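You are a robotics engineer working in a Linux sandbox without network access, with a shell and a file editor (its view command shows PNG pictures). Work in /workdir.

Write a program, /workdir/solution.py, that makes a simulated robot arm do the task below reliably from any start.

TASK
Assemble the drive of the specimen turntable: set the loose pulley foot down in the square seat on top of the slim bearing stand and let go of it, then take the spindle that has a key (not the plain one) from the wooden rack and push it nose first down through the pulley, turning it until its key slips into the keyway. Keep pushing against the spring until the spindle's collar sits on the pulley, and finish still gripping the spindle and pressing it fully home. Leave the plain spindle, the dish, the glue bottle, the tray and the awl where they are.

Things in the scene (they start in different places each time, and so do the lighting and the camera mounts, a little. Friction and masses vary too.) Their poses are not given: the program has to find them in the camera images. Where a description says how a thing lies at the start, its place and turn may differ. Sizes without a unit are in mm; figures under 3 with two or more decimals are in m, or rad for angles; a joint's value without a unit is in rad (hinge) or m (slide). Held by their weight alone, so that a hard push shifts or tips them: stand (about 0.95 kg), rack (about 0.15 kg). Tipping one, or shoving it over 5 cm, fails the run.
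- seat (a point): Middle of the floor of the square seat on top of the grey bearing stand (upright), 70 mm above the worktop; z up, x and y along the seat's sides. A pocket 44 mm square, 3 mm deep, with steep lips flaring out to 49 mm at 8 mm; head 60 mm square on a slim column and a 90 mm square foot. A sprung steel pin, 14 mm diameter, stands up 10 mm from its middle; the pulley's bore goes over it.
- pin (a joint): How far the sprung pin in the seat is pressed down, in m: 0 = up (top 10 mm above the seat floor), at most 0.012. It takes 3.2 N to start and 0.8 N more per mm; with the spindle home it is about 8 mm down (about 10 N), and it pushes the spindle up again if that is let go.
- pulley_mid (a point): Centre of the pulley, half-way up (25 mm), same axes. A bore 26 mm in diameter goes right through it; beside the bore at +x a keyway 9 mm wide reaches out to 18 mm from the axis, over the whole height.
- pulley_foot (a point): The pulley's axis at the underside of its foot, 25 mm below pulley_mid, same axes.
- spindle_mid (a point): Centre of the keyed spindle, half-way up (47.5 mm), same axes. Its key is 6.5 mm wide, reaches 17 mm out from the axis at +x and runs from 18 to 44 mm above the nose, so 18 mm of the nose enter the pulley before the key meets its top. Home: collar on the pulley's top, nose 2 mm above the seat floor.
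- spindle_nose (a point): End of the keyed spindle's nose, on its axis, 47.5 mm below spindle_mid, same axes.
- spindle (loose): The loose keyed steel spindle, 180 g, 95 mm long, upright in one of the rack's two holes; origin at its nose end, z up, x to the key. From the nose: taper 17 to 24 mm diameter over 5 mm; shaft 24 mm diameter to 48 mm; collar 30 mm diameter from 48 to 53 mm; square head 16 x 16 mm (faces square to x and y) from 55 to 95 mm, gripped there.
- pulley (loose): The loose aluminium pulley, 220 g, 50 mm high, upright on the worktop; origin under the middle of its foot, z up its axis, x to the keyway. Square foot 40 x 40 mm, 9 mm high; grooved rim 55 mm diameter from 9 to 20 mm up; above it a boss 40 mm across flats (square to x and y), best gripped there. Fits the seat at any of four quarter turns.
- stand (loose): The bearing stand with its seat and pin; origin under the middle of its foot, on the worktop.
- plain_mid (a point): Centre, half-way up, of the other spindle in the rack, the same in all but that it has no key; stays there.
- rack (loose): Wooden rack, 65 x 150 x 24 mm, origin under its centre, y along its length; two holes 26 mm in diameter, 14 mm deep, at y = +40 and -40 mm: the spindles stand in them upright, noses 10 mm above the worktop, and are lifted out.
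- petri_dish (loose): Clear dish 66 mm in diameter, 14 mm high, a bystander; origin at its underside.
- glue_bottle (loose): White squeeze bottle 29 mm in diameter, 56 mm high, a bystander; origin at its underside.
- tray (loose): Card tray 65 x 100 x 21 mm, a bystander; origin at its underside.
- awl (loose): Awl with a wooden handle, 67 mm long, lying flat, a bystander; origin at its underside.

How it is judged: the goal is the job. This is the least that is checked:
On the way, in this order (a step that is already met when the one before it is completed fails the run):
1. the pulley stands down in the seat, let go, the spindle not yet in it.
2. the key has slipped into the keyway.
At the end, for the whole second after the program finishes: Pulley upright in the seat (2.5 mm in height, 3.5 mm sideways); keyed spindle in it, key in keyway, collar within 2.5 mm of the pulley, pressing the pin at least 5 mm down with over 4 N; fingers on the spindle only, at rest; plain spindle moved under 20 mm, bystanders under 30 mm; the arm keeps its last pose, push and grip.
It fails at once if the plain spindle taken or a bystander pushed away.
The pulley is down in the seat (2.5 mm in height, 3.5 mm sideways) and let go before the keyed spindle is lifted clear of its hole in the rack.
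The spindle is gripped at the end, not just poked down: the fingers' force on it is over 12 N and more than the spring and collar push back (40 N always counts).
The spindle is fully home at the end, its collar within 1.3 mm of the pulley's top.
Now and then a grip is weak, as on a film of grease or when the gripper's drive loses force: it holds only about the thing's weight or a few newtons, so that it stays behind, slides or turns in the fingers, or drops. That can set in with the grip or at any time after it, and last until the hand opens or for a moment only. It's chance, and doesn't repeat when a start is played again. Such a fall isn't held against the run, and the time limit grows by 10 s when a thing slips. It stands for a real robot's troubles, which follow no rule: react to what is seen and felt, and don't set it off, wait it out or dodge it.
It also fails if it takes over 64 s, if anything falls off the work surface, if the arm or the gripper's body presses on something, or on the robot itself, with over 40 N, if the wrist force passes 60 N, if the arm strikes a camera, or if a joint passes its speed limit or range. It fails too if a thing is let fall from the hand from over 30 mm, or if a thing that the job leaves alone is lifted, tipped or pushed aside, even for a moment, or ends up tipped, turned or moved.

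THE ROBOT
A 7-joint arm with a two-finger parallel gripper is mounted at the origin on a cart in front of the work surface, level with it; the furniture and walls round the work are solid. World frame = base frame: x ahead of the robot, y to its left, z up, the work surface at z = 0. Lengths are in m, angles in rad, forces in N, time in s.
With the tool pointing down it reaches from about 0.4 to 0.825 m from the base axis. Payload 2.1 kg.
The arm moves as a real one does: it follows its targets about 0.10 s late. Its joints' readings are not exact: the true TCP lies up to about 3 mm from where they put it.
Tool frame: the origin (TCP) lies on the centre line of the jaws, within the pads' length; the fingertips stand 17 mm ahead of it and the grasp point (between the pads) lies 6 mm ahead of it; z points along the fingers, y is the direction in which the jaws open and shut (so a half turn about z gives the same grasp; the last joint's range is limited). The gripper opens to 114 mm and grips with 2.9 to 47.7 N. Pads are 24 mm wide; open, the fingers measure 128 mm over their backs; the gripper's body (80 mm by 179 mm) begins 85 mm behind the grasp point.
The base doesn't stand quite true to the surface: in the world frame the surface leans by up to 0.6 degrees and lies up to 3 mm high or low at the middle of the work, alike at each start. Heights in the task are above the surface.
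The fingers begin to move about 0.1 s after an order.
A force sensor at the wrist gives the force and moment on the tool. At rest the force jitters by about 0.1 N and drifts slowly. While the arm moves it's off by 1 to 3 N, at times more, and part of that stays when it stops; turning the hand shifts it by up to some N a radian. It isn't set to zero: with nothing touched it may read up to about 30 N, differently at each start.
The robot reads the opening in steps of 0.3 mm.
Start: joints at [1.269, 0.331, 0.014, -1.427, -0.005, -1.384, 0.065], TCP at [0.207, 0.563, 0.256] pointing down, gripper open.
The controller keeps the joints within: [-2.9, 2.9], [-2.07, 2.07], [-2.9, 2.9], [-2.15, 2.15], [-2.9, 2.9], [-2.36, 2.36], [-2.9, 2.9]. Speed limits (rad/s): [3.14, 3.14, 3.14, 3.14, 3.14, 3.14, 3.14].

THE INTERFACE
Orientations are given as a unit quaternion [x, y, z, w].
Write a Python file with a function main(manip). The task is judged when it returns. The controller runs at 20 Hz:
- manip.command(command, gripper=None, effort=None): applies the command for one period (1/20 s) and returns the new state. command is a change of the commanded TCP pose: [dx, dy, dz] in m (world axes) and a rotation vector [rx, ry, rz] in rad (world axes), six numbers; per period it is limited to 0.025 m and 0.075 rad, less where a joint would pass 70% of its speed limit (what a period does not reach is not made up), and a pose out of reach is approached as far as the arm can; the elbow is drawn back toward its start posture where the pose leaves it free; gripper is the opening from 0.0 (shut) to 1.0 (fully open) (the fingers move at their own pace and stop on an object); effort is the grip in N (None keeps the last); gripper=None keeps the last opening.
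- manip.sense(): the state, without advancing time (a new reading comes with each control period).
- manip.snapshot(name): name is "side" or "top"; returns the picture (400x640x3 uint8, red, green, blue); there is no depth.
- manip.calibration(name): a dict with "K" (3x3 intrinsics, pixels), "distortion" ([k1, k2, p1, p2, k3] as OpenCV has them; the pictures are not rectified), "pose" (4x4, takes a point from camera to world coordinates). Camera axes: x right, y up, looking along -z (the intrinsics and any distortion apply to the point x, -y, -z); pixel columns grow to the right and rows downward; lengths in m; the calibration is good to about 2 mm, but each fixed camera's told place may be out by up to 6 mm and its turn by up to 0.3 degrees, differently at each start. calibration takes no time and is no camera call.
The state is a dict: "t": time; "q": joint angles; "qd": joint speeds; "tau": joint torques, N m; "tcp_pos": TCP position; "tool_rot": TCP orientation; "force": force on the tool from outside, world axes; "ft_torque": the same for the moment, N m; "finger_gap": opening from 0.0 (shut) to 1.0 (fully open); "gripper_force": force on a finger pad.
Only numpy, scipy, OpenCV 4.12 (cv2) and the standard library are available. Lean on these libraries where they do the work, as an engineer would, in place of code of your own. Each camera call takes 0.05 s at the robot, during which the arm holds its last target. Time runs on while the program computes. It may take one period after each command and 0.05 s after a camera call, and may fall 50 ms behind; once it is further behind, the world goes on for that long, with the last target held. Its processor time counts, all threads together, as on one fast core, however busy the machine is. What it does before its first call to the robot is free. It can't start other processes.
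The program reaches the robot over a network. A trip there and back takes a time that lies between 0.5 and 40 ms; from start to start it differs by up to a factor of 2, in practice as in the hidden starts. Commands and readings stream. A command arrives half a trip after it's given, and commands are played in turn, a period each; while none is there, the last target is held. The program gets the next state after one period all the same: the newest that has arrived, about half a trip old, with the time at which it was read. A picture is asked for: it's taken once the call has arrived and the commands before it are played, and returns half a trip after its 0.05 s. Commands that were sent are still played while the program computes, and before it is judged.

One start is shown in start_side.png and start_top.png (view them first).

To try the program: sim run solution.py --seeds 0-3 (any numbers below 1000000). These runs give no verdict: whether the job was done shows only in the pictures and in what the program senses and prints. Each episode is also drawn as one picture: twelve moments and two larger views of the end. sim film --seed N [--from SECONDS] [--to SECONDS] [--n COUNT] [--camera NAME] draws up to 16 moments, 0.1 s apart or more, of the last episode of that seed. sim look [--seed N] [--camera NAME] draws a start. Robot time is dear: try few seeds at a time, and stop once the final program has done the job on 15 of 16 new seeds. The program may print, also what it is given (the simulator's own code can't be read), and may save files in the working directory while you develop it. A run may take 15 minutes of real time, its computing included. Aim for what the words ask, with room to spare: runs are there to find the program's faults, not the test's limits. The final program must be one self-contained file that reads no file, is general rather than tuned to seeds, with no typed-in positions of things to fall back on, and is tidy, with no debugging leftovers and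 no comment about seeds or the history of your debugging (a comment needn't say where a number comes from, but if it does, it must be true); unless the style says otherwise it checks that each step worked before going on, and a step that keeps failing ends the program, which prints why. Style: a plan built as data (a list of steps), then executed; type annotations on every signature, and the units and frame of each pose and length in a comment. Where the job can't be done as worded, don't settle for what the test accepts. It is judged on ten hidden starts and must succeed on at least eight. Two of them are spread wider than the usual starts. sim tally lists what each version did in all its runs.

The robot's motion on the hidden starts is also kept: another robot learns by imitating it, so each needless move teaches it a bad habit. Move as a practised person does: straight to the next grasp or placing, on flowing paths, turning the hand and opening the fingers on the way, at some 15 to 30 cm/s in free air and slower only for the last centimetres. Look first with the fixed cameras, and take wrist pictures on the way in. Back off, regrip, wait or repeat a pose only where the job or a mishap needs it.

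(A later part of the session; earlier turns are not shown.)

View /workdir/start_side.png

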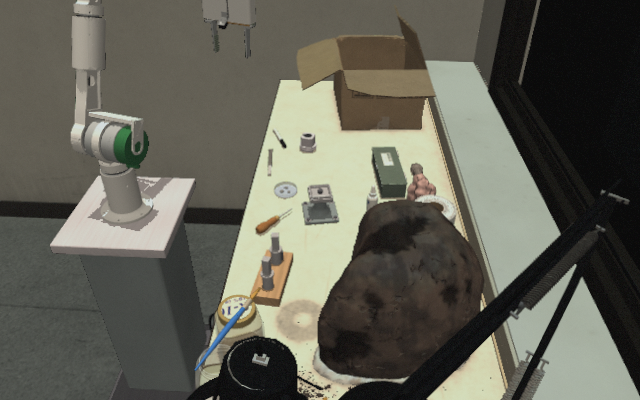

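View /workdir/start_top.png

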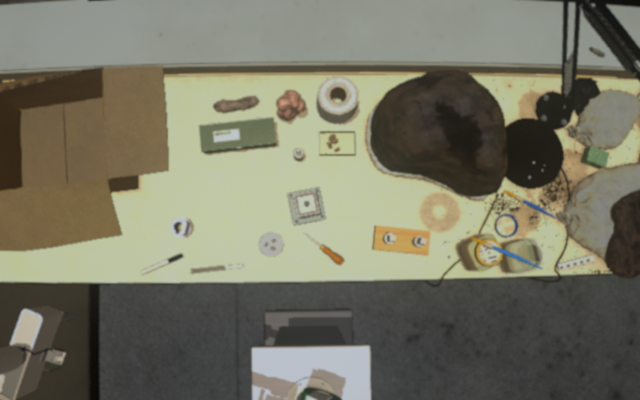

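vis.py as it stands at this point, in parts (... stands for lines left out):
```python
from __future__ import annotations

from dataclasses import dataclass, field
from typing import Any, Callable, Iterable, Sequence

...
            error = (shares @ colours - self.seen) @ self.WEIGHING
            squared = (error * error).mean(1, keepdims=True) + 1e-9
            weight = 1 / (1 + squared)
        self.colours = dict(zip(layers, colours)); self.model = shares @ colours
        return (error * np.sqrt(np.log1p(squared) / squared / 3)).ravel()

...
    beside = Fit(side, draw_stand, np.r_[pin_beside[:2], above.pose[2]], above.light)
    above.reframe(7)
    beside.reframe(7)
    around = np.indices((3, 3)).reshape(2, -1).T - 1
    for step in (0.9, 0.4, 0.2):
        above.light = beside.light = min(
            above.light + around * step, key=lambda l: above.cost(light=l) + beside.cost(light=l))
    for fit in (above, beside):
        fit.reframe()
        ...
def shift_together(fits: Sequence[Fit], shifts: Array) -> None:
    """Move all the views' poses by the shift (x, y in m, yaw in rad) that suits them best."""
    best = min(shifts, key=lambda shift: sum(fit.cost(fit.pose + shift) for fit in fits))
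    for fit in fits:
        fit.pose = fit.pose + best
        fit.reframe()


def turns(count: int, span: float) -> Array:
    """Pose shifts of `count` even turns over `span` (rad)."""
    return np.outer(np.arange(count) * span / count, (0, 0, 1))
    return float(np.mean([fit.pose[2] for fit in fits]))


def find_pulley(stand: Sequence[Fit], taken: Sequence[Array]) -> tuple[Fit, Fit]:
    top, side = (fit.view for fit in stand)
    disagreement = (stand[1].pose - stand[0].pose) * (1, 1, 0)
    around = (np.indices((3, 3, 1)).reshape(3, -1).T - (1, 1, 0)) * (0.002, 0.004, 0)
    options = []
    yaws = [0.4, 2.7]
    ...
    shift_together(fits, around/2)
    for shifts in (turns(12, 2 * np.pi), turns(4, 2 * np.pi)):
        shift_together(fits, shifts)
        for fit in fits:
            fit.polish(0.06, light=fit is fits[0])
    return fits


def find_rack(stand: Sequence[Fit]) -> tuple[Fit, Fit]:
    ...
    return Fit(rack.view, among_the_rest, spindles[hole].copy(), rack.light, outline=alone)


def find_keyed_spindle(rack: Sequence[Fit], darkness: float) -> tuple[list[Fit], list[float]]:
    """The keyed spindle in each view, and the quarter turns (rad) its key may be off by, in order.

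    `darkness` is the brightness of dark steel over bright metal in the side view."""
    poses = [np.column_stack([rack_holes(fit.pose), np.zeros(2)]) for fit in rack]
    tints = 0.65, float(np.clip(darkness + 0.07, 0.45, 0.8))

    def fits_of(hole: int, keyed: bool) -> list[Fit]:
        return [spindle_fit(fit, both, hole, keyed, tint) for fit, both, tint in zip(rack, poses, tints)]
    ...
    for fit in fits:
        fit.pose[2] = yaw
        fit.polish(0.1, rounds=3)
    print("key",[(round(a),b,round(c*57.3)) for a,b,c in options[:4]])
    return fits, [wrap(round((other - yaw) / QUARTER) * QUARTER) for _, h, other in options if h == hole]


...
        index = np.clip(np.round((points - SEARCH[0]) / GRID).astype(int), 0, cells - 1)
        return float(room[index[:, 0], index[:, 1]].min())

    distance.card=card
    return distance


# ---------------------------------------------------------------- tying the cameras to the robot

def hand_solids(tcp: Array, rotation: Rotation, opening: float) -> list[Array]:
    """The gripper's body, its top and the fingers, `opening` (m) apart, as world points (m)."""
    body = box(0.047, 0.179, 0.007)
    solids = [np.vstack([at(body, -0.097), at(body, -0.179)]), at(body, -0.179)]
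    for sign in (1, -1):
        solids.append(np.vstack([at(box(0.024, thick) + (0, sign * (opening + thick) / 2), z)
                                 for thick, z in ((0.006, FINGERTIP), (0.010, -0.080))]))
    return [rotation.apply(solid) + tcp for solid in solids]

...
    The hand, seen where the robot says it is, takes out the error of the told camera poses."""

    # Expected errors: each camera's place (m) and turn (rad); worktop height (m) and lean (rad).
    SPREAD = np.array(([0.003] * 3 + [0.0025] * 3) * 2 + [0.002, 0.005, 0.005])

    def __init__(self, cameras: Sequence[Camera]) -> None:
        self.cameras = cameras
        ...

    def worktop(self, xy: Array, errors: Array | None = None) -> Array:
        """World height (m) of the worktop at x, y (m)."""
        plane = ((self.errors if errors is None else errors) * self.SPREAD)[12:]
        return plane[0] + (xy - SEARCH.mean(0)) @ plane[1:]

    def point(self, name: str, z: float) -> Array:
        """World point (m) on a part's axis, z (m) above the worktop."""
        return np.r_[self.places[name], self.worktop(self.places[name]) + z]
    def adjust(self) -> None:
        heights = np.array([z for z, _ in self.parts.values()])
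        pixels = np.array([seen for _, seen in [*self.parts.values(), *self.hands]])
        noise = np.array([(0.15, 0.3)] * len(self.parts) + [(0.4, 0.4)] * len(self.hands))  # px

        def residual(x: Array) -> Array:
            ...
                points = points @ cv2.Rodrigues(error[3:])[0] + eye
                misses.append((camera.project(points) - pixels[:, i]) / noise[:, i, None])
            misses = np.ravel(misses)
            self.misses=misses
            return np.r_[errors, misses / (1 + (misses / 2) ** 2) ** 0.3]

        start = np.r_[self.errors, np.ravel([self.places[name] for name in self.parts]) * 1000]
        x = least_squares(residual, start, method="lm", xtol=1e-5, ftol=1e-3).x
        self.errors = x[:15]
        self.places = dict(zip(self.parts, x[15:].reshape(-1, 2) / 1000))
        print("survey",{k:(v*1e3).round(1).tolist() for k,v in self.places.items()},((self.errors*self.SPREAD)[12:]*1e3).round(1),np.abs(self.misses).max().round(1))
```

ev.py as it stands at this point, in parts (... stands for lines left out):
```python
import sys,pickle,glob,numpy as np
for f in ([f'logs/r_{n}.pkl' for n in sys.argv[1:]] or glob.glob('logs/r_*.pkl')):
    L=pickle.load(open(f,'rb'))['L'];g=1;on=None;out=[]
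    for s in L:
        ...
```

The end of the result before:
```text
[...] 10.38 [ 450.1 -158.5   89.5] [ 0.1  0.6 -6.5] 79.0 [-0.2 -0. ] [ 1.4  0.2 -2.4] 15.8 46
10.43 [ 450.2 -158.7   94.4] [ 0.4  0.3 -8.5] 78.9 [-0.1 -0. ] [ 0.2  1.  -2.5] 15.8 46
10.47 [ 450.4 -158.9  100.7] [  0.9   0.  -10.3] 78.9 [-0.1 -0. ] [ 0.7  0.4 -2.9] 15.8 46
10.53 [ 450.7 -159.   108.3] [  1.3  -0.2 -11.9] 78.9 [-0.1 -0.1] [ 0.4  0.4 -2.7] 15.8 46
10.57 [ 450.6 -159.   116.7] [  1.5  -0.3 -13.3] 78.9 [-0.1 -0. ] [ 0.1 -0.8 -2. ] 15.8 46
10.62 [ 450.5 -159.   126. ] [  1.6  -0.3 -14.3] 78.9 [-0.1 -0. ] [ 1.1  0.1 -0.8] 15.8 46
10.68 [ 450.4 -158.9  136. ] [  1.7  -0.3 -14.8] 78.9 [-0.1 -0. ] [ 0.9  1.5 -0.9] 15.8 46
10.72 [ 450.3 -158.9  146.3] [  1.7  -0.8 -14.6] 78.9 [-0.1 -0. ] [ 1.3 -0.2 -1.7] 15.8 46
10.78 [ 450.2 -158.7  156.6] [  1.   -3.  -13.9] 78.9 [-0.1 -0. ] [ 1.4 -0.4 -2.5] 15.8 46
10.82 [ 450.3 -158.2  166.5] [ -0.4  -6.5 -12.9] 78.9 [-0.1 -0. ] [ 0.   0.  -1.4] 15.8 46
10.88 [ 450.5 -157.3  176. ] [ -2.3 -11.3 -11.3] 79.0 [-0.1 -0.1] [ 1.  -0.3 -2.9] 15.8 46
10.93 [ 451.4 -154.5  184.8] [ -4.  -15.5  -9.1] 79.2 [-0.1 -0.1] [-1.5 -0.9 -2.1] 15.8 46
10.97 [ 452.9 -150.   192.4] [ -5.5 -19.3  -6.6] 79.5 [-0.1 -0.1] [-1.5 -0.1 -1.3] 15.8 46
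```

```bash
cd /workdir; python - <<'E'
s=open('vis.py').read()
s=s.replace("at(body, -0.097), at(body, -0.179)]), at(body, -0.179)]","at(body, -0.100), at(body, -0.182)]), at(body, -0.182)]").replace("((0.006, FINGERTIP), (0.010, -0.080))","((0.006, 0.014), (0.010, -0.083))")
s=s.replace("""    SPREAD = np.array(([0.003] * 3 + [0.0025] * 3) * 2 + [0.002, 0.005, 0.005])
""","""    SPREAD = np.array(([0.003] * 3 + [0.0025] * 3) * 2 + [0.001, 0.003, 0.003])
    # Worktop height (m) at the middle of SEARCH and its slopes in x and y, from touching it.
    WORKTOP = np.array([0.0031, 0.003, 0.0034])
""").replace("plane = ((self","plane = self.WORKTOP + ((self")
s=s.replace("[(0.4, 0.4)] * len(self.hands)","[(0.6, 0.25)] * len(self.hands)").replace("            self.misses=misses\n","").replace("(1 + (misses / 2) ** 2) ** 0.3]","(1 + (misses / 2) ** 2) ** 0.35]")
s=s[:s.index('        print("survey"')]
s=s.replace('''    print("key",[(round(a),b,round(c*57.3)) for a,b,c in options[:4]])\n''','').replace("    distance.card=card\n","")
s=s.replace("        self.colours = dict(zip(layers, colours)); self.model = shares @ colours","        self.colours = dict(zip(layers, colours))")
s=s.replace('''    def point(self, name''','''    def apparent(self, view: View, name: str, z: float) -> Array:
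        """World x, y (m) at which the view's told calibration puts a part's axis, z (m) up."""
        return self.told(view, self.point(name, z), z)

    def point(self, name''') if False else s
s=s.replace('''# ---------------------------------------------------------------- tying''','''# ---------------------------------------------------------------- looking again after a mishap

def presence(fit: Fit, without: Callable[[Drawing], None]) -> float:
    """The share of the misfit of the drawing `without` a part that drawing the part removes."""
    drawing = Drawing(fit.light)
    without(drawing)
    return 1 - fit.cost() / float(np.sum(fit.window.residual(drawing) ** 2))


def draw_assembly(d: Drawing, stand: Array, pulley: Array, eye: Array) -> None:
    """The stand with the pulley in its seat; poses are x, y (m), yaw (rad) in the world."""
    draw_stand(d, stand, eye)
    draw_pulley(d, pulley, eye, SEAT_FLOOR)


def find_seated_pulley(views: Sequence[View], stand: Sequence[Fit]) -> list[Fit] | None:
    """The pulley in each view if it stands in the seat of the stand, as last fitted."""
    fits = [Fit(view, lambda d, pose, eye, s=s: draw_assembly(d, s.pose, pose, eye), s.pose.copy(), s.light,
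                outline=lambda d, pose, eye: draw_pulley(d, pose, eye, SEAT_FLOOR))
            for view, s in zip(views, stand)]
    for _ in range(2):
        shift_together(fits, turns(4, 2 * np.pi))
        for fit in fits:
            fit.polish(0.06)
    seen = presence(fits[1], lambda d: draw_stand(d, stand[1].pose, views[1].camera.pose[:3, 3]))
    off = [np.linalg.norm(fit.pose[:2] - s.pose[:2]) for fit, s in zip(fits, stand)]
    print("DBG seated",seen,off,fits[1].ratio("dark", "top"))
    return fits if seen > 0.3 and fits[1].ratio("dark", "top") < 0.7 and off[0] < 0.004 and off[1] < 0.006 else None


def find_standing_spindle(views: Sequence[View], places: Sequence[Array], light: Array, z: float,
                          scenery: Sequence[Callable[[Drawing], None]], darkness: float) -> list[Fit] | None:
    """The keyed spindle in each view if it stands near that view's world x, y (m), nose at z (m).

    `scenery` draws, for each view, what it stands in."""
    def fit_of(view: View, xy: Array, behind: Callable[[Drawing], None], tint: float) -> Fit:
        def painter(d: Drawing, pose: Array, eye: Array) -> None:
            d.tints = {"key": ("side", tint), "key top": ("side", 0.9)}
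            behind(d)
            draw_spindle(d, pose, eye, True, z)
        return Fit(view, painter, np.r_[xy, 0.0], light,
                   outline=lambda d, pose, eye: draw_spindle(d, pose, eye, False, z))

    fits = [fit_of(*each) for each in zip(views, places, scenery, key_tints(darkness))]
    for shifts in (AROUND * 0.004, AROUND * 0.002, turns(24, 2 * np.pi)):
        shift_together(fits, shifts)
    for fit in fits:
        fit.polish(0.1)
    seen=[presence(fit, behind) for fit, behind in zip(fits, scenery)]
    print("DBG standing",z,seen)
    return fits if min(seen) > 0.3 else None


@dataclass
class Lying:
    """How a part lies on its side. Lengths are in m along its axis from its base, angles in rad."""
    sections: list[tuple[float, float, Array]]  # from, to, outline
    tilt: float                                 # of its axis above the worktop
    grasp: float                                # where to pinch it
    width: float                                # between the flats there

    def path(self) -> Array:
        """Where the pinched point goes as the part is stood up without sliding.

        Rows are its distance (m) along the heading from where it starts, and its height (m)."""
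        profile = np.array([(s, -outline[:, 0].max()) for *ends, outline in self.sections for s in ends])
        points, x, previous = [], 0.0, None
        for tilt in np.linspace(self.tilt, QUARTER, 30):
            around = (profile - (self.grasp, 0)) @ turn(tilt).T
            contact = around[:, 1].argmin()
            if previous is not None:
                x -= around[contact, 0] - previous[contact, 0]
            points.append((x, -around[contact, 1]))
            previous = around
        return np.array(points)

    def draw(self, d: Drawing, pose: Array, eye: Array) -> None:
        """Painter; pose is the pinched point's x, y (m) and the heading from base to top (rad)."""
        axes = Rotation.from_euler("yz", [QUARTER - self.tilt, pose[2]]).as_matrix()
        lowest = min(at(outline, s - self.grasp).dot(axes[2]).min() for *ends, outline in self.sections for s in ends)
        origin = np.r_[pose[:2], -lowest]
        rings = [[at(outline, s - self.grasp) @ axes.T + origin for s in ends] for *ends, outline in self.sections]
        for points in map(np.vstack, rings):
            d.patch(at(points[:, :2] + np.outer(points[:, 2], d.light), 0.0), "shade", (0,))
        top_nearer = axes[:, 2] @ (eye - origin) > 0
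        for pair in rings if top_nearer else rings[::-1]:
            d.patch(np.vstack(pair), "side")
            upper = [ring[ring[:, 2] >= 0.25 * ring[:, 2].min() + 0.75 * ring[:, 2].max()] for ring in pair]
            d.patch(np.vstack(upper), "top")
            d.patch(pair[int(top_nearer)], "head side")


LYING_SPINDLE = Lying([(0.0, 0.005, disc(0.017)), (0.005, COLLAR, disc(0.024)), (COLLAR, 0.053, disc(0.030)),
                       (0.053, SPINDLE_TOP, box(0.016, 0.016))], 0.07, 0.078, 0.016)
LYING_PULLEY = Lying([(0.0, 0.009, box(0.040, 0.040, 0.003)), (0.009, 0.020, disc(0.055)),
                      (0.020, PULLEY_TOP, box(0.040, 0.040, 0.006))], -0.245, 0.039, 0.040)


def find_lying(part: Lying, views: Sequence[View], before: Sequence[View], near: Array,
               disagreement: Array, light: Array) -> list[Fit] | None:
    """A part lying on the worktop, in each view, where the views differ from those `before`."""
    low, cells = near - 0.18, (120, 120)
    changes = []
    for now, then, shift in zip(views, before, (0, disagreement[:2])):
        plans = [plan_view(now.camera, view.image, low + shift, cells, 0.015) for view in (now, then)]
        changes.append(np.minimum(np.abs(np.diff([features(relative_to_worktop(p)) for p in plans], axis=0)[0]).sum(2), 0.3))
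    change = cv2.GaussianBlur(np.minimum(*changes), (0, 0), 5)
    options = []
    for _ in range(3):
        cell = np.unravel_index(change.argmax(), change.shape)
        middle = low + np.array(cell) * GRID
        cv2.circle(change, (int(cell[1]), int(cell[0])), 17, 0, -1)
        windows = [Window(view, [np.vstack([at(disc(0.11) + middle + shift, z) for z in (0, 0.03)])], (), 0)
                   for view, shift in zip(views, (0, disagreement[:2]))]

        def cost(pose: Array) -> float:
            return sum(float(np.sum(window.residual(drawn(part.draw, view, pose + shift, light)) ** 2))
                       for window, view, shift in zip(windows, views, (0, disagreement)))

        def lying_at(xy: Array, yaw: float) -> Array:
            return np.r_[xy + turn(yaw)[:, 0] * (part.grasp - 0.45 * part.sections[-1][1]), yaw]

        centre, yaw = middle, 0.0
        for step, yaws in ((0.012, turns(12, 2 * np.pi)), (0.006, turns(24, 2 * np.pi)), (0.003, turns(2, 2 * np.pi))):
            yaw = min(yaw + yaws[:, 2], key=lambda y: cost(lying_at(centre, y)))
            centre = min(centre + AROUND[:, :2] * step, key=lambda xy: cost(lying_at(xy, yaw)))
        fits = [Fit(view, part.draw, lying_at(centre, yaw) + shift, light) for view, shift in zip(views, (0, disagreement))]
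        for fit in fits:
            fit.polish(0.03, rounds=6)
        seen = [presence(fit, lambda d: d.patch(np.zeros((3, 3)), "shade")) for fit in fits]
        print("DBG lying",middle,seen,[f.pose for f in fits])
        options.append((min(seen), fits))
    score, fits = max(options, key=lambda option: option[0])
    return fits if score > 0.3 else None


# ---------------------------------------------------------------- tying''')
s=s.replace('''def turns(count''','''AROUND = np.indices((3, 3, 1)).reshape(3, -1).T - (1, 1, 0)  # unit pose shifts in x and y


def turns(count''')
s=s.replace("around = (np.indices((3, 3, 1)).reshape(3, -1).T - (1, 1, 0)) * (0.002, 0.004, 0)","around = AROUND * (0.002, 0.004, 0)").replace("    around = np.indices((3, 3)).reshape(2, -1).T - 1\n","").replace("above.light + around * step","above.light + AROUND[:, :2] * step")
s=s.replace("    tints = 0.65, float(np.clip(darkness + 0.07, 0.45, 0.8))\n","    tints = key_tints(darkness)\n").replace('''def find_keyed_spindle(''','''def key_tints(darkness: float) -> tuple[float, float]:
    """The key's brightness over the shaft's in the top and side views, given the pulley's bore's."""
    return 0.65, float(np.clip(darkness + 0.07, 0.45, 0.8))


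def find_keyed_spindle(''')
open('vis.py','w').write(s)
E
python - <<'E'
import pickle,numpy as np,cv2
from dev import *
A=[]
for n in '8fe23 a7548'.split():
    d=pickle.load(open(f'logs/r_{n}.pkl','rb'));A+=[p[2] for p in d['P'][-2:]]
cv2.imwrite('/workdir/pics/s.png',grid(A,2))
E
```

```bash
cd /workdir; python - <<'E'
s=open('ctl.py').read()
a=s.index("# ---------------------------------------------------------------- the job")
s=s[:a]
s=s.replace('''        self.held: float | None = None  # width (m) of the part that should be in the fingers
''','''        self.effort = GRIP              # N
''').replace("opening / FULL_OPENING, GRIP)","opening / FULL_OPENING, self.effort)")
s=s.replace('''    @property
    def force(''','''    @property
    def grips_firmly(self) -> bool:
        return self.state["gripper_force"] > 0.88 * self.effort

    @property
    def force(''')
s=s.replace("def zero_force(self, periods: int = 4) -> None:\n        self.force_zero = np.mean(self.forces[-periods:], axis=0)",'''def zero_force(self) -> None:
        """Let the hand come to rest and take the wrist's reading as zero."""
        self.wait(2)
        self.force_zero = np.mean(self.forces[-3:], axis=0)''')
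s=s.replace("[[0.003 * x, 0.003 * y, 0.0036], [0.0065 * y, -0.0065 * x, 0]]","[[0.0035 * x, 0.0035 * y, 0.004], [0.007 * y, -0.007 * x, 0]]").replace("(0, 0.1, 0.35, 0.7), (0, 1, 0.55, 0)","(0, 0.1, 0.4, 0.8), (0, 1, 0.6, 0)")
s=s.replace("watch: Callable[[], None] = lambda: None) -> None:","watch: Callable[[], bool] = lambda: False) -> None:").replace("`watch` is called every period.\"\"\"","`watch` is called every period; once\n        it returns True the hand comes no further down.\"\"\"")
s=s.replace('''        for t in np.arange(PERIOD, fall_start + fall_time + PERIOD, PERIOD):
            share = ease((t - across_start) / across_time)
            z = start[2] + rise * ease_gently(t / rise_time) - fall * ease_gently((t - fall_start) / fall_time)
''','''        fallen, stay_up = 0.0, False
        for t in np.arange(PERIOD, fall_start + fall_time + PERIOD, PERIOD):
            share = ease((t - across_start) / across_time)
            fallen = fallen if stay_up else fall * ease_gently((t - fall_start) / fall_time)
            z = start[2] + rise * ease_gently(t / rise_time) - fallen
''').replace("(rise > 0.02))\n            watch()","(rise > 0.02))\n            stay_up = watch() or stay_up")
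a=s.index("    def press(")
s=s[:a]+'''    def press(self, push: float, floor: float, speed: Callable[[float], float],
              watch: Callable[[], object] = lambda: None) -> float | None:
        """Sink until stopped with `push` (N); returns how far (m) the hand sank under load.

        Returns None on reaching TCP height `floor` (world, m). `speed` gives m/s for a height."""
        touched, heights = self.tcp[2], []
        for _ in range(200):
            self.feel_down(speed(self.goal[2]), push)
            watch()
            z, load = self.tcp[2], self.force[2]
            if z < floor:
                return None
            touched = touched if load > 2.5 else z
            heights = heights + [z] if load > 0.7 * push else []
            if len(heights) >= 4 and heights[-4] - z < 0.0002:
                return touched - z
        raise Mishap("the hand neither sinks nor meets a firm stop")

    def shut(self) -> None:
        """Close the jaws until they grip firmly, or have stopped without doing so."""
        openings, firm = [], 0
        while firm < 2 and len(openings) < 30 and (len(openings) < 7 or np.ptp(openings[-4:]) > 0.0004):
            self.step(opening=0.0)
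            openings.append(self.opening)
            firm = firm + 1 if self.grips_firmly else 0

    def open_to(self, opening: float, enough: float) -> None:
        """Open the jaws to `opening` (m), returning as soon as they are `enough` (m) apart."""
        for _ in range(25):
            self.step(opening=opening)
            if self.opening > enough:
                return
        raise Mishap("the gripper does not open")


# ---------------------------------------------------------------- the job

@dataclass(frozen=True)
class Part:
    name: str
    width: float    # m across the gripped flats
    opening: float  # m between the jaws when they are open for it
    grasp: float    # m from its base up to the TCP
    top: float      # m from its base up to its top
    lying: Lying


PULLEY = Part("pulley", 0.040, 0.070, 0.024 + FINGERTIP, PULLEY_TOP, LYING_PULLEY)
# The fingertips end just over the collar, which stops the spindle if it slides under the push.
SPINDLE = Part("spindle", 0.016, 0.040, 0.057 + FINGERTIP, SPINDLE_TOP, LYING_SPINDLE)
PIN_DEPTH = 0.040  # m below the pulley's top at which the nose meets the sprung pin


class Job:
    """What is known of the scene, and the steps that act on it.

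    Points and heights are in the world frame (m), yaws about world z (rad), unless noted."""

    def __init__(self, manip: Any) -> None:
        self.manip = manip
        self.arm = Arm(manip)
        told = {name: manip.calibration(name) for name in ("top", "side")}
        self.cameras = {name: Camera(*(np.array(told[name][key]) for key in ("K", "distortion", "pose")), blur)
                        for name, blur in (("top", 0.85), ("side", 0.6))}
        self.survey = Survey(list(self.cameras.values()))
        self.part = PULLEY        # the part being handled
        self.base = 0.0           # m: height of its base above the worktop where it stands
        self.held = np.zeros(3)   # m, tool frame: from the TCP to its base
        self.slipped = False      # its grip has been weak since it was last closed

    # ------------------------------------------------------------ seeing and deciding

    def look(self) -> list[View]:
        return [View(camera, self.manip.snapshot(name).astype(np.float32))
                for name, camera in self.cameras.items()]

    def sight_hand(self, views: Sequence[View]) -> None:
        self.survey.add_hand(views, self.arm.tcp, self.arm.rotation, self.arm.opening)

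    def note(self, name: str, fits: Sequence[Fit], z: float) -> None:
        """Enter a part seen round height z (m above the worktop) in the survey."""
        self.survey.add_part(name, fits, z)
        self.survey.adjust()

    def find_parts(self) -> None:
        self.first_views = self.look()
        self.stand = find_stand(*self.first_views)
        self.rack = find_rack(self.stand)
        pulley = find_pulley(self.stand, [self.stand[0].pose[:2], *rack_holes(self.rack[0].pose)])
        if pulley is None:
            raise Mishap("the pulley is not to be seen", "find the parts")
        self.darkness = pulley[1].ratio("dark", "side")
        self.spindle, self.key_doubts = find_keyed_spindle(self.rack, self.darkness)
        self.survey.add_part("stand", self.stand, 0.05)
        self.survey.add_part("spindle", self.spindle, 0.07)
        self.note("pulley", pulley, 0.04)
        self.room = overhang_room(self.first_views[0])
        self.key_yaw = mean_yaw(self.spindle)
        self.choose_pulley_turns(mean_yaw(pulley))

    def strain(self, name: str, yaws: Array) -> Array:
        """Cost of hand yaws at a part: near the last joint's limit, or with the body by the overhang."""
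        xy = self.survey.places[name]
        swing = np.abs(yaws - np.arctan2(xy[1], xy[0]))
        body = np.column_stack([np.repeat([-0.024, 0.024], 13), np.tile(np.linspace(-0.09, 0.09, 13), 2)])
        room = np.array([self.room(place(body, np.r_[xy, yaw])) for yaw in yaws])
        return 100 * (swing > WRIST_RANGE) + np.maximum(swing - 1.5, 0) + 300 * np.maximum(0.03 - room, 0)

    def spindle_turns(self, start: float, keyway_yaw: float) -> tuple[float, float, float]:
        """Cost, and hand yaws to take and to insert the spindle, coming from hand yaw `start`."""
        take = wrap(self.key_yaw, QUARTER) + QUARTERS
        insert = take + wrap(keyway_yaw - self.key_yaw)
        cost = (take - start) ** 2 + (insert - take) ** 2 + self.strain("spindle", take) + self.strain("stand", insert)
        return min(zip(cost, take, insert))

    def choose_pulley_turns(self, keyway_yaw: float) -> None:
        """Pick the quarter turns of the grasp and in the seat that turn the hand least over the job."""
        picks, seats = (wrap(yaw, QUARTER) + QUARTERS for yaw in (keyway_yaw, self.stand[0].pose[2]))
        pick_costs = (picks - self.arm.yaw) ** 2 + self.strain("pulley", picks)
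        _, self.pick_yaw, self.place_yaw = min(
            (pick_cost + seat_cost + (seat - pick) ** 2 + self.spindle_turns(seat, keyway_yaw + seat - pick)[0], pick, seat)
            for pick_cost, pick in sorted(zip(pick_costs, picks))[:3]
            for seat_cost, seat in zip(self.strain("stand", seats), seats) if abs(seat - pick) < np.pi)
        self.keyway_yaw = keyway_yaw + self.place_yaw - self.pick_yaw  # once it is seated

    def tcp_for(self, point: Array, yaw: float) -> Array:
        """The TCP position that puts the held part's base at `point`, with the hand at `yaw`."""
        return point - pointing_down(yaw).apply(self.held)

    def height_for(self, depth: float) -> float:
        """The TCP height with the held spindle's nose `depth` (m) below the pulley's top."""
        return self.bore[2] - depth + self.held[2]

    # ------------------------------------------------------------ handling either part

    def reach(self, yaw: float, leave: tuple[float, float], arrive: tuple[float, float], short: float) -> None:
        """Bring the open jaws round the part, `short` (m) high, then correct by sight of the hand."""
        arm, part = self.arm, self.part
        arm.travel(self.survey.point(part.name, self.base + part.grasp + short), yaw, leave, arrive, part.opening)
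        arm.wait(2)
        views = self.look()
        arm.step()
        arm.retrim(1.0 if not self.survey.hands else 0.3)
        self.sight_hand(views)
        arm.glide(self.survey.point(part.name, self.base + part.grasp), 0.25, part.width + 0.012)

    def grip(self) -> None:
        arm, part = self.arm, self.part
        arm.shut()
        if abs(arm.opening - part.width) > 0.002:
            raise Mishap(f"the jaws shut to {arm.opening * 1000:.0f} mm, not on the {part.name}'s flats",
                         f"look for the {part.name}")
        self.origin, self.slipped = arm.goal, False
        if not arm.grips_firmly:
            raise Mishap(f"the grip on the {part.name} is weak", f"regrip the {part.name}")
        # The jaws centre the part along their own axis, the tool's y.
        self.held = arm.rotation.inv().apply(self.survey.point(part.name, self.base) - arm.tcp) * (1, 0, 1)

    def watch_grip(self) -> bool:
        """Fail if the part has left the fingers; tell whether it may have slid in them."""
        if self.arm.opening < self.part.width - 0.003:
            raise Mishap(f"the {self.part.name} slipped out of the fingers", f"look for the {self.part.name}")
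        self.slipped |= not self.arm.grips_firmly
        return self.slipped

    def carry(self, goal: Array, yaw: float, leave: tuple[float, float], arrive: tuple[float, float]) -> None:
        """Carry the part; if the grip weakens while it is still over its place, put it back."""
        arm = self.arm

        def watch() -> bool:
            if self.watch_grip() and np.linalg.norm(arm.goal[:2] - self.origin[:2]) < 0.004:
                raise Mishap(f"the grip on the {self.part.name} weakened", f"put the {self.part.name} back")
            return self.slipped

        arm.travel(goal, yaw, leave, arrive, watch=watch)

    # ------------------------------------------------------------ the pulley

    def reach_pulley(self) -> None:
        over = self.survey.point("pulley", PULLEY.grasp + 0.1)[2]
        self.reach(self.pick_yaw, (0.0, 1.0), (over, 0.025), 0.003)

    def carry_pulley(self) -> None:
        goal = self.tcp_for(self.survey.point("stand", SEAT_LIP + 0.004), self.place_yaw)
        self.carry(goal, self.place_yaw, (goal[2] + 0.006, 0.015), (goal[2] + 0.006, 0.008))

    def seat_pulley(self) -> None:
        arm = self.arm
        seated = self.tcp_for(self.survey.point("stand", SEAT_FLOOR), self.place_yaw)[2]
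        arm.zero_force()
        if arm.press(5.0, seated - 0.008, lambda z: 0.018, self.watch_grip) is None:
            raise Mishap("the pulley meets no seat", "look for the pulley")
        print("DBG seat",round((arm.tcp[2]-seated)*1e3,1),arm.force)
        if arm.tcp[2] > seated + 0.0025:
            raise Mishap("the pulley stopped early: it slid in the fingers or is not down", "look for the pulley")
        self.bore = arm.tcp + arm.rotation.apply(self.held) + (0, 0, PULLEY_TOP)
        if self.slipped:
            self.bore[2] = self.survey.point("stand", SEAT_FLOOR + PULLEY_TOP)[2]

    def release_pulley(self) -> None:
        arm = self.arm
        arm.step(np.r_[arm.goal[:2], arm.tcp[2] + 0.0005])
        views = self.look()
        arm.step(opening=PULLEY.opening)
        self.sight_hand(views)
        arm.open_to(PULLEY.opening, PULLEY.width + 0.006)
        self.part, self.base = SPINDLE, RACK_FLOOR

    # ------------------------------------------------------------ the spindle

    def reach_spindle(self) -> None:
        _, take_yaw, self.insert_yaw = self.spindle_turns(self.arm.yaw, self.keyway_yaw)
        over = self.survey.point("spindle", max(self.base, RACK_FLOOR) + SPINDLE_TOP + FINGERTIP + 0.006)[2]
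        self.reach(take_yaw, (self.bore[2] + FINGERTIP + 0.006, 0.004), (over, 0.003), 0.001)

    def carry_spindle(self) -> None:
        goal = self.tcp_for(self.bore + (0, 0, 0.004), self.insert_yaw)
        if self.base < SEAT_FLOOR:
            self.carry(goal, self.insert_yaw, (goal[2] - 0.012, 0.008), (goal[2] + 0.006, 0.010))

    def enter_keyway(self) -> None:
        arm = self.arm
        arm.zero_force()
        key_down = self.height_for(KEY_START)
        sank = arm.press(6.0, key_down - 0.009, lambda z: 0.025, self.watch_grip)
        # A spindle that hangs low in the fingers meets the spring early, which then gives way.
        if sank is None or (sank > 0.002 and arm.grips_firmly):
            return
        print("DBG stopped",(arm.tcp[2]-key_down)*1e3,sank,arm.force)
        if arm.tcp[2] > key_down + 0.013 and not self.slipped:
            self.find_bore()
            raise Mishap("the spindle's nose missed the bore", "turn the key into the keyway")
        self.turn_key()

    def turn_key(self) -> None:
        """Turn the spindle, pressing lightly, past each likely place of the keyway until it drops."""
        arm = self.arm
        landed, bearing = arm.tcp[2], np.arctan2(self.bore[1], self.bore[0])
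        for doubt in self.key_doubts:
            middle = bearing + wrap(self.insert_yaw - doubt - bearing)
            sweep = np.copysign(np.radians(14), middle - arm.yaw)
            for yaw in np.clip([middle + sweep, middle - sweep], bearing - 2.7, bearing + 2.7):
                while abs(yaw - arm.yaw) > 1e-6:
                    pace = 0.014 if abs(wrap(arm.yaw - middle, QUARTER)) < 0.3 else 0.045  # rad per period
                    arm.feel_down(0.008, 4.0, arm.yaw + np.clip(yaw - arm.yaw, -pace, pace))
                    self.watch_grip()
                    if arm.tcp[2] < landed - 0.0008:
                        return
        raise Mishap("the key does not find the keyway")

    def press_home(self) -> None:
        arm = self.arm
        home = self.height_for(COLLAR)
        sank = arm.press(17.0, home - 0.010, lambda z: np.interp(z - home, (0.003, 0.012), (0.012, 0.035)),
                         self.watch_grip)
        arm.step(np.r_[arm.goal[:2], arm.tcp[2] - 0.0012])
        arm.wait(3)
        print("DBG home",round((arm.tcp[2]-home)*1e3,1),sank,arm.force,arm.state["gripper_force"])
        if sank is None:
            raise Mishap("the spindle meets no stop")
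        if not arm.grips_firmly:
            raise Mishap("the grip on the spindle is weak", "regrip the spindle in the pulley")
        if arm.tcp[2] > home + 0.003 and not (self.slipped or sank > 0.005):
            raise Mishap("the spindle stopped short of home", "turn the key into the keyway")

    # ------------------------------------------------------------ after a mishap

    def regrip(self) -> None:
        self.arm.open_to(self.part.width + 0.016, self.part.width + 0.008)
        self.arm.glide(self.origin, 0.2 + 5 * np.linalg.norm(self.origin - self.arm.goal))

    def put_back(self) -> None:
        arm = self.arm
        arm.glide(np.r_[self.origin[:2], arm.tcp[2]], 0.15)
        arm.zero_force()
        arm.press(4.0, self.origin[2] + 0.001,
                  lambda z: np.interp(z - self.origin[2], (0.0, 0.03), (0.025, 0.06)), self.watch_grip)

    def regrip_in_pulley(self) -> None:
        """Let the spring lift the spindle, take a fresh grip on it and note where it now hangs."""
        arm = self.arm
        goal = np.r_[arm.goal[:2], self.bore[2] - PIN_DEPTH + SPINDLE.grasp]
        arm.glide(goal, 0.5)
        arm.open_to(SPINDLE.width + 0.012, SPINDLE.width + 0.006)
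        arm.shut()
        self.held[2], self.slipped = arm.tcp[2] - (self.bore[2] - PIN_DEPTH), False
        arm.zero_force()

    def find_bore(self) -> None:
        """With the nose resting on the pulley's top: hop round in widening rings until it sinks."""
        arm = self.arm
        top = arm.tcp
        for offset in np.vstack([disc(0.009)[::4], disc(0.018)[::2]]):
            arm.glide(np.r_[arm.goal[:2], top[2] + 0.002], 0.2)
            arm.glide(np.r_[top[:2] + offset, top[2] + 0.002], 0.25)
            if arm.press(5.0, top[2] - 0.006, lambda z: 0.015, self.watch_grip) is None:
                self.bore[:2] += arm.tcp[:2] - top[:2]
                return
        raise Mishap("the spindle's nose does not find the bore")

    def stand_back(self) -> list[View]:
        """Let go, take the arm out of both cameras' way, and look."""
        arm = self.arm
        self.lost_at = arm.tcp[:2]
        arm.step(arm.tcp)
        arm.open_to(self.part.opening, self.part.width + 0.012)
        bearing = min(np.arctan2(self.lost_at[1], self.lost_at[0]) + 0.65, 1.15)
        goal = np.r_[0.48 * np.cos(bearing), 0.48 * np.sin(bearing), 0.26]
        arm.travel(goal, np.clip(arm.yaw, bearing - 2.0, bearing + 2.0), (arm.goal[2] + 0.045, 0.004), (0.0, 1.0))
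        arm.wait(2)
        return self.look()

    def find_lying(self, views: Sequence[View]) -> str:
        disagreement = (self.stand[1].pose - self.stand[0].pose) * (1, 1, 0)
        fits = find_lying(self.part.lying, views, self.first_views, self.lost_at, disagreement, self.stand[0].light)
        if fits is None:
            raise Mishap(f"the {self.part.name} is neither upright nor lying free on the worktop")
        self.lying, self.heading = fits, fits[0].pose[2]
        self.note(self.part.name, fits, 0.02)
        return f"stand the {self.part.name} up"

    def look_for_pulley(self) -> str:
        views = self.stand_back()
        seated = find_seated_pulley(views, self.stand)
        if seated:
            self.note("pulley", seated, SEAT_FLOOR + 0.04)
            self.bore, self.keyway_yaw = self.survey.point("pulley", SEAT_FLOOR + PULLEY_TOP), mean_yaw(seated)
            self.part, self.base = SPINDLE, RACK_FLOOR
            return "reach for the spindle"
        self.stand = find_stand(*views)
        self.note("stand", self.stand, 0.05)
        pulley = find_pulley(self.stand, [self.stand[0].pose[:2], *rack_holes(self.rack[0].pose)])
        if pulley is None:
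            return self.find_lying(views)
        self.note("pulley", pulley, 0.04)
        self.choose_pulley_turns(mean_yaw(pulley))
        return "reach for the pulley"

    def look_for_spindle(self) -> str:
        views = self.stand_back()
        eyes = [view.camera.pose[:3, 3] for view in views]
        on_stand = [lambda d, s=s, eye=eye: draw_assembly(d, s.pose, np.r_[s.pose[:2], self.keyway_yaw], eye)
                    for s, eye in zip(self.stand, eyes)]
        plain = [np.r_[2 * r.pose[:2] - s.pose[:2], 0.0][None] for r, s in zip(self.rack, self.spindle)]
        in_rack = [lambda d, r=r, p=p, eye=eye: draw_rack(d, r.pose, eye, p) for r, p, eye in zip(self.rack, plain, eyes)]
        on_worktop = [lambda d: d.patch(np.zeros((3, 3)), "shade")] * 2
        spots = [([fit.pose[:2] for fit in self.spindle], RACK_FLOOR, in_rack)]
        spots += [([fit.pose[:2] for fit in self.stand], SEAT_FLOOR + PULLEY_TOP - depth, on_stand)
                  for depth in (KEY_START, PIN_DEPTH)]
        if self.stood_at:
            spots.insert(0, (self.stood_at, 0.0, on_worktop))
        for places, z, scenery in spots:
            fits = find_standing_spindle(views, places, self.stand[0].light, z, scenery, self.darkness)
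            if fits:
                self.note("spindle", fits, z + 0.06)
                self.base, self.key_yaw = z, mean_yaw(fits)
                return "reach for the spindle"
        return self.find_lying(views)

    def stand_up(self) -> None:
        """Pinch a lying part lightly near its top and raise that end, letting it pivot in the pads."""
        arm, part = self.arm, self.part
        path = part.lying.path()
        along = np.r_[turn(self.heading)[:, 0], 0.0]
        over_tips = 0.013  # m from the fingertips up to the pinched point
        start = self.survey.point(part.name, path[0, 1] - over_tips + FINGERTIP)
        yaws = wrap(self.heading, np.pi) + np.array([-np.pi, 0, np.pi])
        yaw = yaws[np.argmin((yaws - arm.yaw) ** 2 + self.strain(part.name, yaws))]
        arm.travel(start + (0, 0, 0.06), yaw, (0.0, 1.0), (0.15, 0.01), part.width + 0.024)
        arm.zero_force()
        if arm.press(5.0, start[2] + 0.002, lambda z: np.interp(z - start[2], (0, 0.02), (0.015, 0.05))) is not None:
            raise Mishap(f"the hand cannot get down to the lying {part.name}")
        arm.effort = PINCH
        arm.glide(start, 0.1)
        arm.shut()
        print("DBG pinch",arm.opening)
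        if not part.width - 0.002 < arm.opening < part.width * 1.45:
            arm.effort = GRIP
            raise Mishap(f"the jaws missed the lying {part.name}", f"look for the {part.name}")
        for share in ease(np.linspace(0, 1, 45)):
            x, z = (np.interp(share, np.linspace(0, 1, len(path)), column) for column in path.T)
            arm.step(start + x * along + (0, 0, z - path[0, 1] - 0.003 * share))
        arm.wait(4)
        arm.effort = GRIP
        self.stood_at = [fit.pose[:2] + path[-1, 0] * along[:2] for fit in self.lying]


# ---------------------------------------------------------------- the plan

@dataclass(frozen=True)
class Step:
    name: str
    action: Callable[[Job], str | None]  # may return the name of the step to go on with
    then: str | None = None              # for a remedy: the step that follows it otherwise


PLAN = [
    Step("find the parts", Job.find_parts),
    Step("reach for the pulley", Job.reach_pulley),
    Step("grip the pulley", Job.grip),
    Step("carry the pulley", Job.carry_pulley),
    Step("seat the pulley", Job.seat_pulley),
    Step("let go of the pulley", Job.release_pulley),
    Step("reach for the spindle", Job.reach_spindle),
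    Step("grip the spindle", Job.grip),
    Step("carry the spindle", Job.carry_spindle),
    Step("turn the key into the keyway", Job.enter_keyway),
    Step("press the spindle home", Job.press_home),
]
REMEDIES = [
    Step("put the pulley back", Job.put_back, "regrip the pulley"),
    Step("regrip the pulley", Job.regrip, "grip the pulley"),
    Step("look for the pulley", Job.look_for_pulley),
    Step("stand the pulley up", Job.stand_up, "look for the pulley"),
    Step("put the spindle back", Job.put_back, "regrip the spindle"),
    Step("regrip the spindle", Job.regrip, "grip the spindle"),
    Step("regrip the spindle in the pulley", Job.regrip_in_pulley, "press the spindle home"),
    Step("look for the spindle", Job.look_for_spindle),
    Step("stand the spindle up", Job.stand_up, "look for the spindle"),
]
TRIES = 4  # times a step may be begun


def main(manip: Any) -> None:
    job = Job(manip)
    steps = {step.name: step for step in PLAN + REMEDIES}
    following = {step.name: after.name for step, after in zip(PLAN, PLAN[1:])}
    begun: Counter[str] = Counter()
    name = PLAN[0].name
    while name:
        begun[name] += 1
        if begun[name] > TRIES:
            print(f"Giving up: '{name}' was tried {TRIES} times.")
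            return
        try:
            name = steps[name].action(job) or steps[name].then or following.get(name)
        except Mishap as mishap:
            print(f"{manip.sense()['t']:.1f} s, {name}: {mishap}.")
            if mishap.resume is None:
                print("Giving up: there is no remedy for that.")
                return
            name = mishap.resume
    print("Done: the spindle is held fully home.")
'''
s=s.replace("GRIP = 46.0        # N\n","GRIP = 46.0        # N\nPINCH = 3.5        # N: lets a part pivot between the pads\nQUARTERS = np.arange(-2, 3) * QUARTER\n")
s=s.replace("        self.slipped = False      # its grip has been weak since it was last closed\n","        self.slipped = False      # its grip has been weak since it was last closed\n        self.stood_at: list[Array] = []  # x, y in each view at which it was stood up after a fall\n")
s=s.replace("            self.part, self.base = SPINDLE, RACK_FLOOR\n            return","            self.part, self.base, self.stood_at = SPINDLE, RACK_FLOOR, []\n            return").replace("        self.part, self.base = SPINDLE, RACK_FLOOR\n","        self.part, self.base, self.stood_at = SPINDLE, RACK_FLOOR, []\n")
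open('ctl.py','w').write(s)
s=open('vis.py').read()
s=s.replace("from dataclasses","from collections import Counter\nfrom dataclasses")
s=s.replace("""        for fit in fits:
            fit.polish(0.06, light=fit is fits[0])
    return fits
""","""        for fit in fits:
            fit.polish(0.06, light=fit is fits[0])
    print("DBG pulley",[round(f.ratio("dark","top"),2) for f in fits],[round(presence(f,nothing),2) for f in fits],round(1e3*np.linalg.norm((fits[1].pose-fits[0].pose-disagreement)[:2]),1))
    return fits
""").replace("def find_pulley(stand: Sequence[Fit], taken: Sequence[Array]) -> tuple[Fit, Fit]:","def find_pulley(stand: Sequence[Fit], taken: Sequence[Array]) -> tuple[Fit, Fit] | None:")
s=s.replace('''def presence(''','''def nothing(d: Drawing) -> None:
    """Draws no more than a speck at the robot's base."""
    d.patch(np.zeros((3, 3)), "shade")


def presence(''').replace('lambda d: d.patch(np.zeros((3, 3)), "shade")','nothing')
open('vis.py','w').write(s)
s=open('ctl.py').read().replace('[lambda d: d.patch(np.zeros((3, 3)), "shade")] * 2','[nothing] * 2');open('ctl.py','w').write(s)
E
cat vis.py ctl.py > build.py; cat > t13.py <<'E'
import stub,build as B,io,contextlib,numpy as np
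from multiprocessing import Pool
def one(k):
    o=io.StringIO()
    with contextlib.redirect_stdout(o):
        j=B.Job(stub.M(k));j.find_parts()
    return k,o.getvalue().strip(),np.degrees([j.pick_yaw,j.place_yaw,*j.spindle_turns(j.place_yaw,j.keyway_yaw)[1:]]).round().tolist()
for r in Pool(4).map(one,list(range(20))+list(range(100,180))): print(*r)
E
OMP_NUM_THREADS=1 python t13.py | sed 's/np.float64//g'
```

```text
0 DBG pulley [0.24, 0.23] [0.86, 0.92] 2.2 [14.0, 73.0, 42.0, -17.0]
1 DBG pulley [0.4, 0.33] [0.83, 0.82] 0.5 [82.0, 106.0, 84.0, 106.0]
2 DBG pulley [0.24, 0.24] [0.93, 0.92] 1.0 [16.0, -15.0, 4.0, 75.0]
3 DBG pulley [0.27, 0.22] [0.87, 0.91] 2.0 [43.0, 93.0, 43.0, 3.0]
4 DBG pulley [0.26, 0.31] [0.86, 0.9] 2.5 [59.0, -15.0, -11.0, -15.0]
5 DBG pulley [0.37, 0.19] [0.84, 0.8] 2.2 [72.0, -8.0, -68.0, -98.0]
6 DBG pulley [0.33, 0.22] [0.9, 0.88] 2.7 [22.0, -94.0, -56.0, -4.0]
7 DBG pulley [0.27, 0.3] [0.9, 0.9] 1.5 [63.0, -9.0, -0.0, -9.0]
8 DBG pulley [0.26, 0.35] [0.81, 0.85] 1.1 [87.0, 99.0, 79.0, 99.0]
9 DBG pulley [0.22, 0.31] [0.89, 0.9] 5.1 [43.0, 9.0, 14.0, 99.0]
10 DBG pulley [0.41, 0.48] [0.88, 0.85] 4.8 [40.0, -12.0, -52.0, -12.0]
11 DBG pulley [0.28, 0.43] [0.95, 0.93] 4.7 [40.0, 73.0, 28.0, 73.0]
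12 DBG pulley [0.33, 0.18] [0.9, 0.87] 1.4 [17.0, -11.0, 0.0, 79.0]
13 DBG pulley [0.36, 0.22] [0.87, 0.88] 2.7 [37.0, -7.0, 0.0, -7.0]
14 DBG pulley [0.42, 0.27] [0.75, 0.78] 1.1 [71.0, 102.0, 71.0, 12.0]
15 DBG pulley [0.44, 0.21] [0.73, 0.85] 1.1 [41.0, -16.0, -43.0, -16.0]
16 DBG pulley [0.29, 0.2] [0.78, 0.9] 0.7 [45.0, 85.0, 55.0, -5.0]
17 DBG pulley [0.34, 0.25] [0.86, 0.9] 1.1 [62.0, -4.0, -42.0, -4.0]
18 DBG pulley [0.2, 0.24] [0.84, 0.81] 5.6 [72.0, 76.0, 49.0, -14.0]
19 DBG pulley [0.4, 0.24] [0.91, 0.8] 0.2 [6.0, -15.0, 3.0, -15.0]
100 DBG pulley [0.37, 0.2] [0.9, 0.89] 1.5 [74.0, 74.0, 90.0, 74.0]
101 DBG pulley [0.36, 0.2] [0.83, 0.81] 2.7 [24.0, 93.0, 102.0, 3.0]
102 DBG pulley [0.33, 0.38] [0.92, 0.93] 1.2 [68.0, 85.0, 44.0, -95.0]
103 DBG pulley [0.21, 0.21] [0.84, 0.86] 3.4 [-4.0, 12.0, -34.0, -78.0]
104 DBG pulley [0.36, 0.28] [0.87, 0.83] 2.7 [84.0, 77.0, 90.0, 77.0]
105 DBG pulley [0.2, 0.2] [0.86, 0.89] 1.6 [15.0, -90.0, -79.0, 0.0]
106 DBG pulley [0.3, 0.28] [0.62, 0.72] 1.1 [74.0, -1.0, 31.0, 89.0]
107 DBG pulley [0.31, 0.22] [0.92, 0.91] 1.0 [44.0, 8.0, 38.0, 8.0]
108 DBG pulley [0.26, 0.25] [0.87, 0.82] 0.7 [-6.0, 84.0, 64.0, -6.0]
109 DBG pulley [0.24, 0.19] [0.83, 0.89] 0.8 [103.0, 84.0, 29.0, 84.0]
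110 DBG pulley [0.24, 0.26] [0.96, 0.92] 4.9 [12.0, 89.0, 94.0, -1.0]
111 DBG pulley [0.48, 0.45] [0.45, 0.72] 1.2 [40.0, 6.0, -40.0, 6.0]
112 DBG pulley [0.28, 0.22] [0.95, 0.9] 1.0 [42.0, -17.0, -80.0, -17.0]
113 DBG pulley [0.31, 0.21] [0.86, 0.88] 0.5 [87.0, 94.0, 112.0, 4.0]
114 DBG pulley [0.25, 0.25] [0.83, 0.86] 1.6 [82.0, 97.0, 31.0, 7.0]
115 DBG pulley [0.33, 0.28] [0.88, 0.89] 1.9 [61.0, 11.0, 6.0, 101.0]
116 DBG pulley [0.45, 0.24] [0.89, 0.92] 2.8 [57.0, 106.0, 57.0, 16.0]
117 DBG pulley [0.34, 0.46] [0.89, 0.89] 1.3 [-1.0, -5.0, -63.0, -5.0]
118 DBG pulley [0.32, 0.22] [0.73, 0.88] 0.8 [78.0, 80.0, 107.0, -10.0]
119 DBG pulley [0.24, 0.18] [0.85, 0.9] 1.2 [41.0, 77.0, 91.0, -13.0]
120 DBG pulley [0.36, 0.2] [0.83, 0.88] 1.1 [67.0, 96.0, 77.0, 96.0]
121 DBG pulley [0.36, 0.37] [0.66, 0.73] 1.8 [84.0, 3.0, 8.0, 93.0]
122 DBG pulley [0.31, 0.21] [0.89, 0.92] 0.1 [17.0, -10.0, 4.0, 80.0]
123 DBG pulley [0.24, 0.22] [0.86, 0.87] 0.7 [13.0, 80.0, 99.0, 80.0]
124 DBG pulley [0.26, 0.27] [0.86, 0.89] 1.4 [62.0, 98.0, 81.0, 8.0]
125 DBG pulley [0.3, 0.17] [0.89, 0.9] 1.1 [35.0, -11.0, -34.0, 79.0]
126 DBG pulley [0.29, 0.26] [0.92, 0.91] 1.8 [62.0, 17.0, 60.0, 107.0]
127 DBG pulley [0.39, 0.28] [0.89, 0.93] 1.4 [83.0, 14.0, -23.0, 14.0]
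128 DBG pulley [0.38, 0.2] [0.77, 0.84] 0.6 [73.0, -3.0, 64.0, 87.0]
129 DBG pulley [0.33, 0.42] [0.9, 0.85] 1.8 [56.0, 14.0, 40.0, 14.0]
130 DBG pulley [0.35, 0.25] [0.79, 0.8] 0.4 [97.0, -2.0, 3.0, 88.0]
131 DBG pulley [0.27, 0.22] [0.92, 0.82] 1.5 [17.0, 78.0, 58.0, 78.0]
132 DBG pulley [0.7, 0.61] [0.35, 0.17] 10.5 [104.0, 3.0, -12.0, 3.0]
133 DBG pulley [0.42, 0.4] [0.88, 0.74] 2.0 [16.0, -87.0, -79.0, 3.0]
134 DBG pulley [0.35, 0.21] [0.82, 0.83] 1.4 [15.0, 10.0, 43.0, 10.0]
135 DBG pulley [0.33, 0.25] [0.93, 0.93] 3.3 [13.0, 107.0, 64.0, 17.0]
136 DBG pulley [0.32, 0.23] [0.9, 0.89] 2.6 [27.0, 85.0, 98.0, 85.0]
137 DBG pulley [0.22, 0.35] [0.88, 0.93] 1.6 [24.0, 95.0, 95.0, 5.0]
138 DBG pulley [0.39, 0.22] [0.86, 0.89] 2.1 [100.0, 15.0, -36.0, 15.0]
139 DBG pulley [0.34, 0.18] [0.89, 0.86] 0.9 [16.0, -13.0, -33.0, 77.0]
140 DBG pulley [0.31, 0.29] [0.95, 0.75] 1.2 [70.0, 81.0, 64.0, 81.0]
141 DBG pulley [0.25, 0.28] [0.84, 0.52] 3.3 [58.0, 78.0, 58.0, -12.0]
142 DBG pulley [0.31, 0.33] [0.83, 0.9] 1.1 [74.0, 106.0, 80.0, 106.0]
143 DBG pulley [0.34, 0.25] [0.86, 0.91] 1.2 [75.0, 5.0, -42.0, 5.0]
144 DBG pulley [0.31, 0.24] [0.86, 0.88] 1.4 [85.0, 76.0, 60.0, -14.0]
145 DBG pulley [0.37, 0.35] [0.94, 0.93] 0.8 [51.0, -10.0, -5.0, -10.0]
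146 DBG pulley [0.32, 0.28] [0.95, 0.75] 5.7 [83.0, -4.0, -18.0, 86.0]
147 DBG pulley [0.29, 0.35] [0.86, 0.89] 0.3 [96.0, 1.0, 30.0, 91.0]
148 DBG pulley [0.26, 0.29] [0.86, 0.87] 1.9 [93.0, 5.0, 45.0, 95.0]
149 DBG pulley [0.21, 0.35] [0.9, 0.9] 3.2 [85.0, 98.0, 53.0, 98.0]
150 DBG pulley [0.27, 0.21] [0.92, 0.85] 1.2 [87.0, 84.0, 24.0, -6.0]
151 DBG pulley [0.41, 0.39] [0.9, 0.79] 1.7 [27.0, -84.0, -34.0, 6.0]
152 DBG pulley [0.24, 0.24] [0.84, 0.92] 3.0 [19.0, 92.0, 105.0, 92.0]
153 DBG pulley [0.45, 0.32] [0.88, 0.85] 0.4 [102.0, 12.0, 25.0, 102.0]
154 DBG pulley [0.3, 0.34] [0.59, 0.48] 1.4 [75.0, 81.0, 45.0, -9.0]
155 DBG pulley [0.3, 0.2] [0.74, 0.79] 1.3 [19.0, 95.0, 68.0, 5.0]
156 DBG pulley [0.34, 0.33] [0.96, 0.92] 3.6 [107.0, 77.0, 26.0, -13.0]
157 DBG pulley [0.23, 0.21] [0.94, 0.91] 1.8 [18.0, -100.0, -62.0, -10.0]
158 DBG pulley [0.4, 0.29] [0.89, 0.9] 1.1 [42.0, 4.0, 33.0, 94.0]
159 DBG pulley [0.43, 0.42] [0.87, 0.86] 1.1 [71.0, 83.0, 88.0, -7.0]
160 DBG pulley [0.42, 0.21] [0.73, 0.82] 2.7 [55.0, 95.0, 56.0, 95.0]
161 DBG pulley [0.26, 0.41] [0.83, 0.82] 1.1 [68.0, -3.0, 2.0, -3.0]
162 DBG pulley [0.39, 0.33] [0.96, 0.86] 0.7 [14.0, -78.0, -89.0, -78.0]
163 DBG pulley [0.27, 0.3] [0.94, 0.73] 2.7 [24.0, 12.0, 39.0, 12.0]
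164 DBG pulley [0.25, 0.22] [0.91, 0.86] 0.6 [86.0, 79.0, 30.0, 79.0]
165 DBG pulley [0.4, 0.22] [0.66, 0.79] 1.1 [59.0, 104.0, 50.0, 14.0]
166 DBG pulley [0.23, 0.3] [0.8, 0.75] 1.2 [64.0, 81.0, 64.0, 81.0]
167 DBG pulley [0.23, 0.2] [0.78, 0.85] 1.0 [88.0, -13.0, -16.0, 77.0]
168 DBG pulley [0.29, 0.5] [0.83, 0.69] 3.6 [70.0, 100.0, 59.0, 10.0]
169 DBG pulley [0.36, 0.29] [0.89, 0.89] 2.4 [102.0, 97.0, 106.0, 97.0]
170 DBG pulley [0.32, 0.4] [0.86, 0.91] 1.0 [58.0, 14.0, -34.0, -76.0]
171 DBG pulley [0.32, 0.24] [0.93, 0.86] 6.4 [71.0, 86.0, 48.0, -4.0]
172 DBG pulley [0.45, 0.23] [0.9, 0.87] 0.5 [7.0, 83.0, 54.0, -7.0]
173 DBG pulley [0.43, 0.24] [0.9, 0.88] 2.0 [40.0, 0.0, 28.0, 0.0]
174 DBG pulley [0.33, 0.29] [0.95, 0.93] 1.9 [36.0, -3.0, 40.0, 87.0]
175 DBG pulley [0.25, 0.22] [0.92, 0.9] 1.4 [36.0, 74.0, -69.0, -106.0]
176 DBG pulley [0.34, 0.19] [0.75, 0.86] 2.1 [70.0, 104.0, 47.0, -76.0]
177 DBG pulley [0.53, 0.36] [0.93, 0.72] 4.6 [86.0, 92.0, 84.0, 2.0]
178 DBG pulley [0.32, 0.25] [0.91, 0.9] 0.4 [17.0, 9.0, 7.0, 9.0]
179 DBG pulley [0.37, 0.36] [0.83, 0.79] 1.1 [57.0, -12.0, -1.0, 78.0]
```

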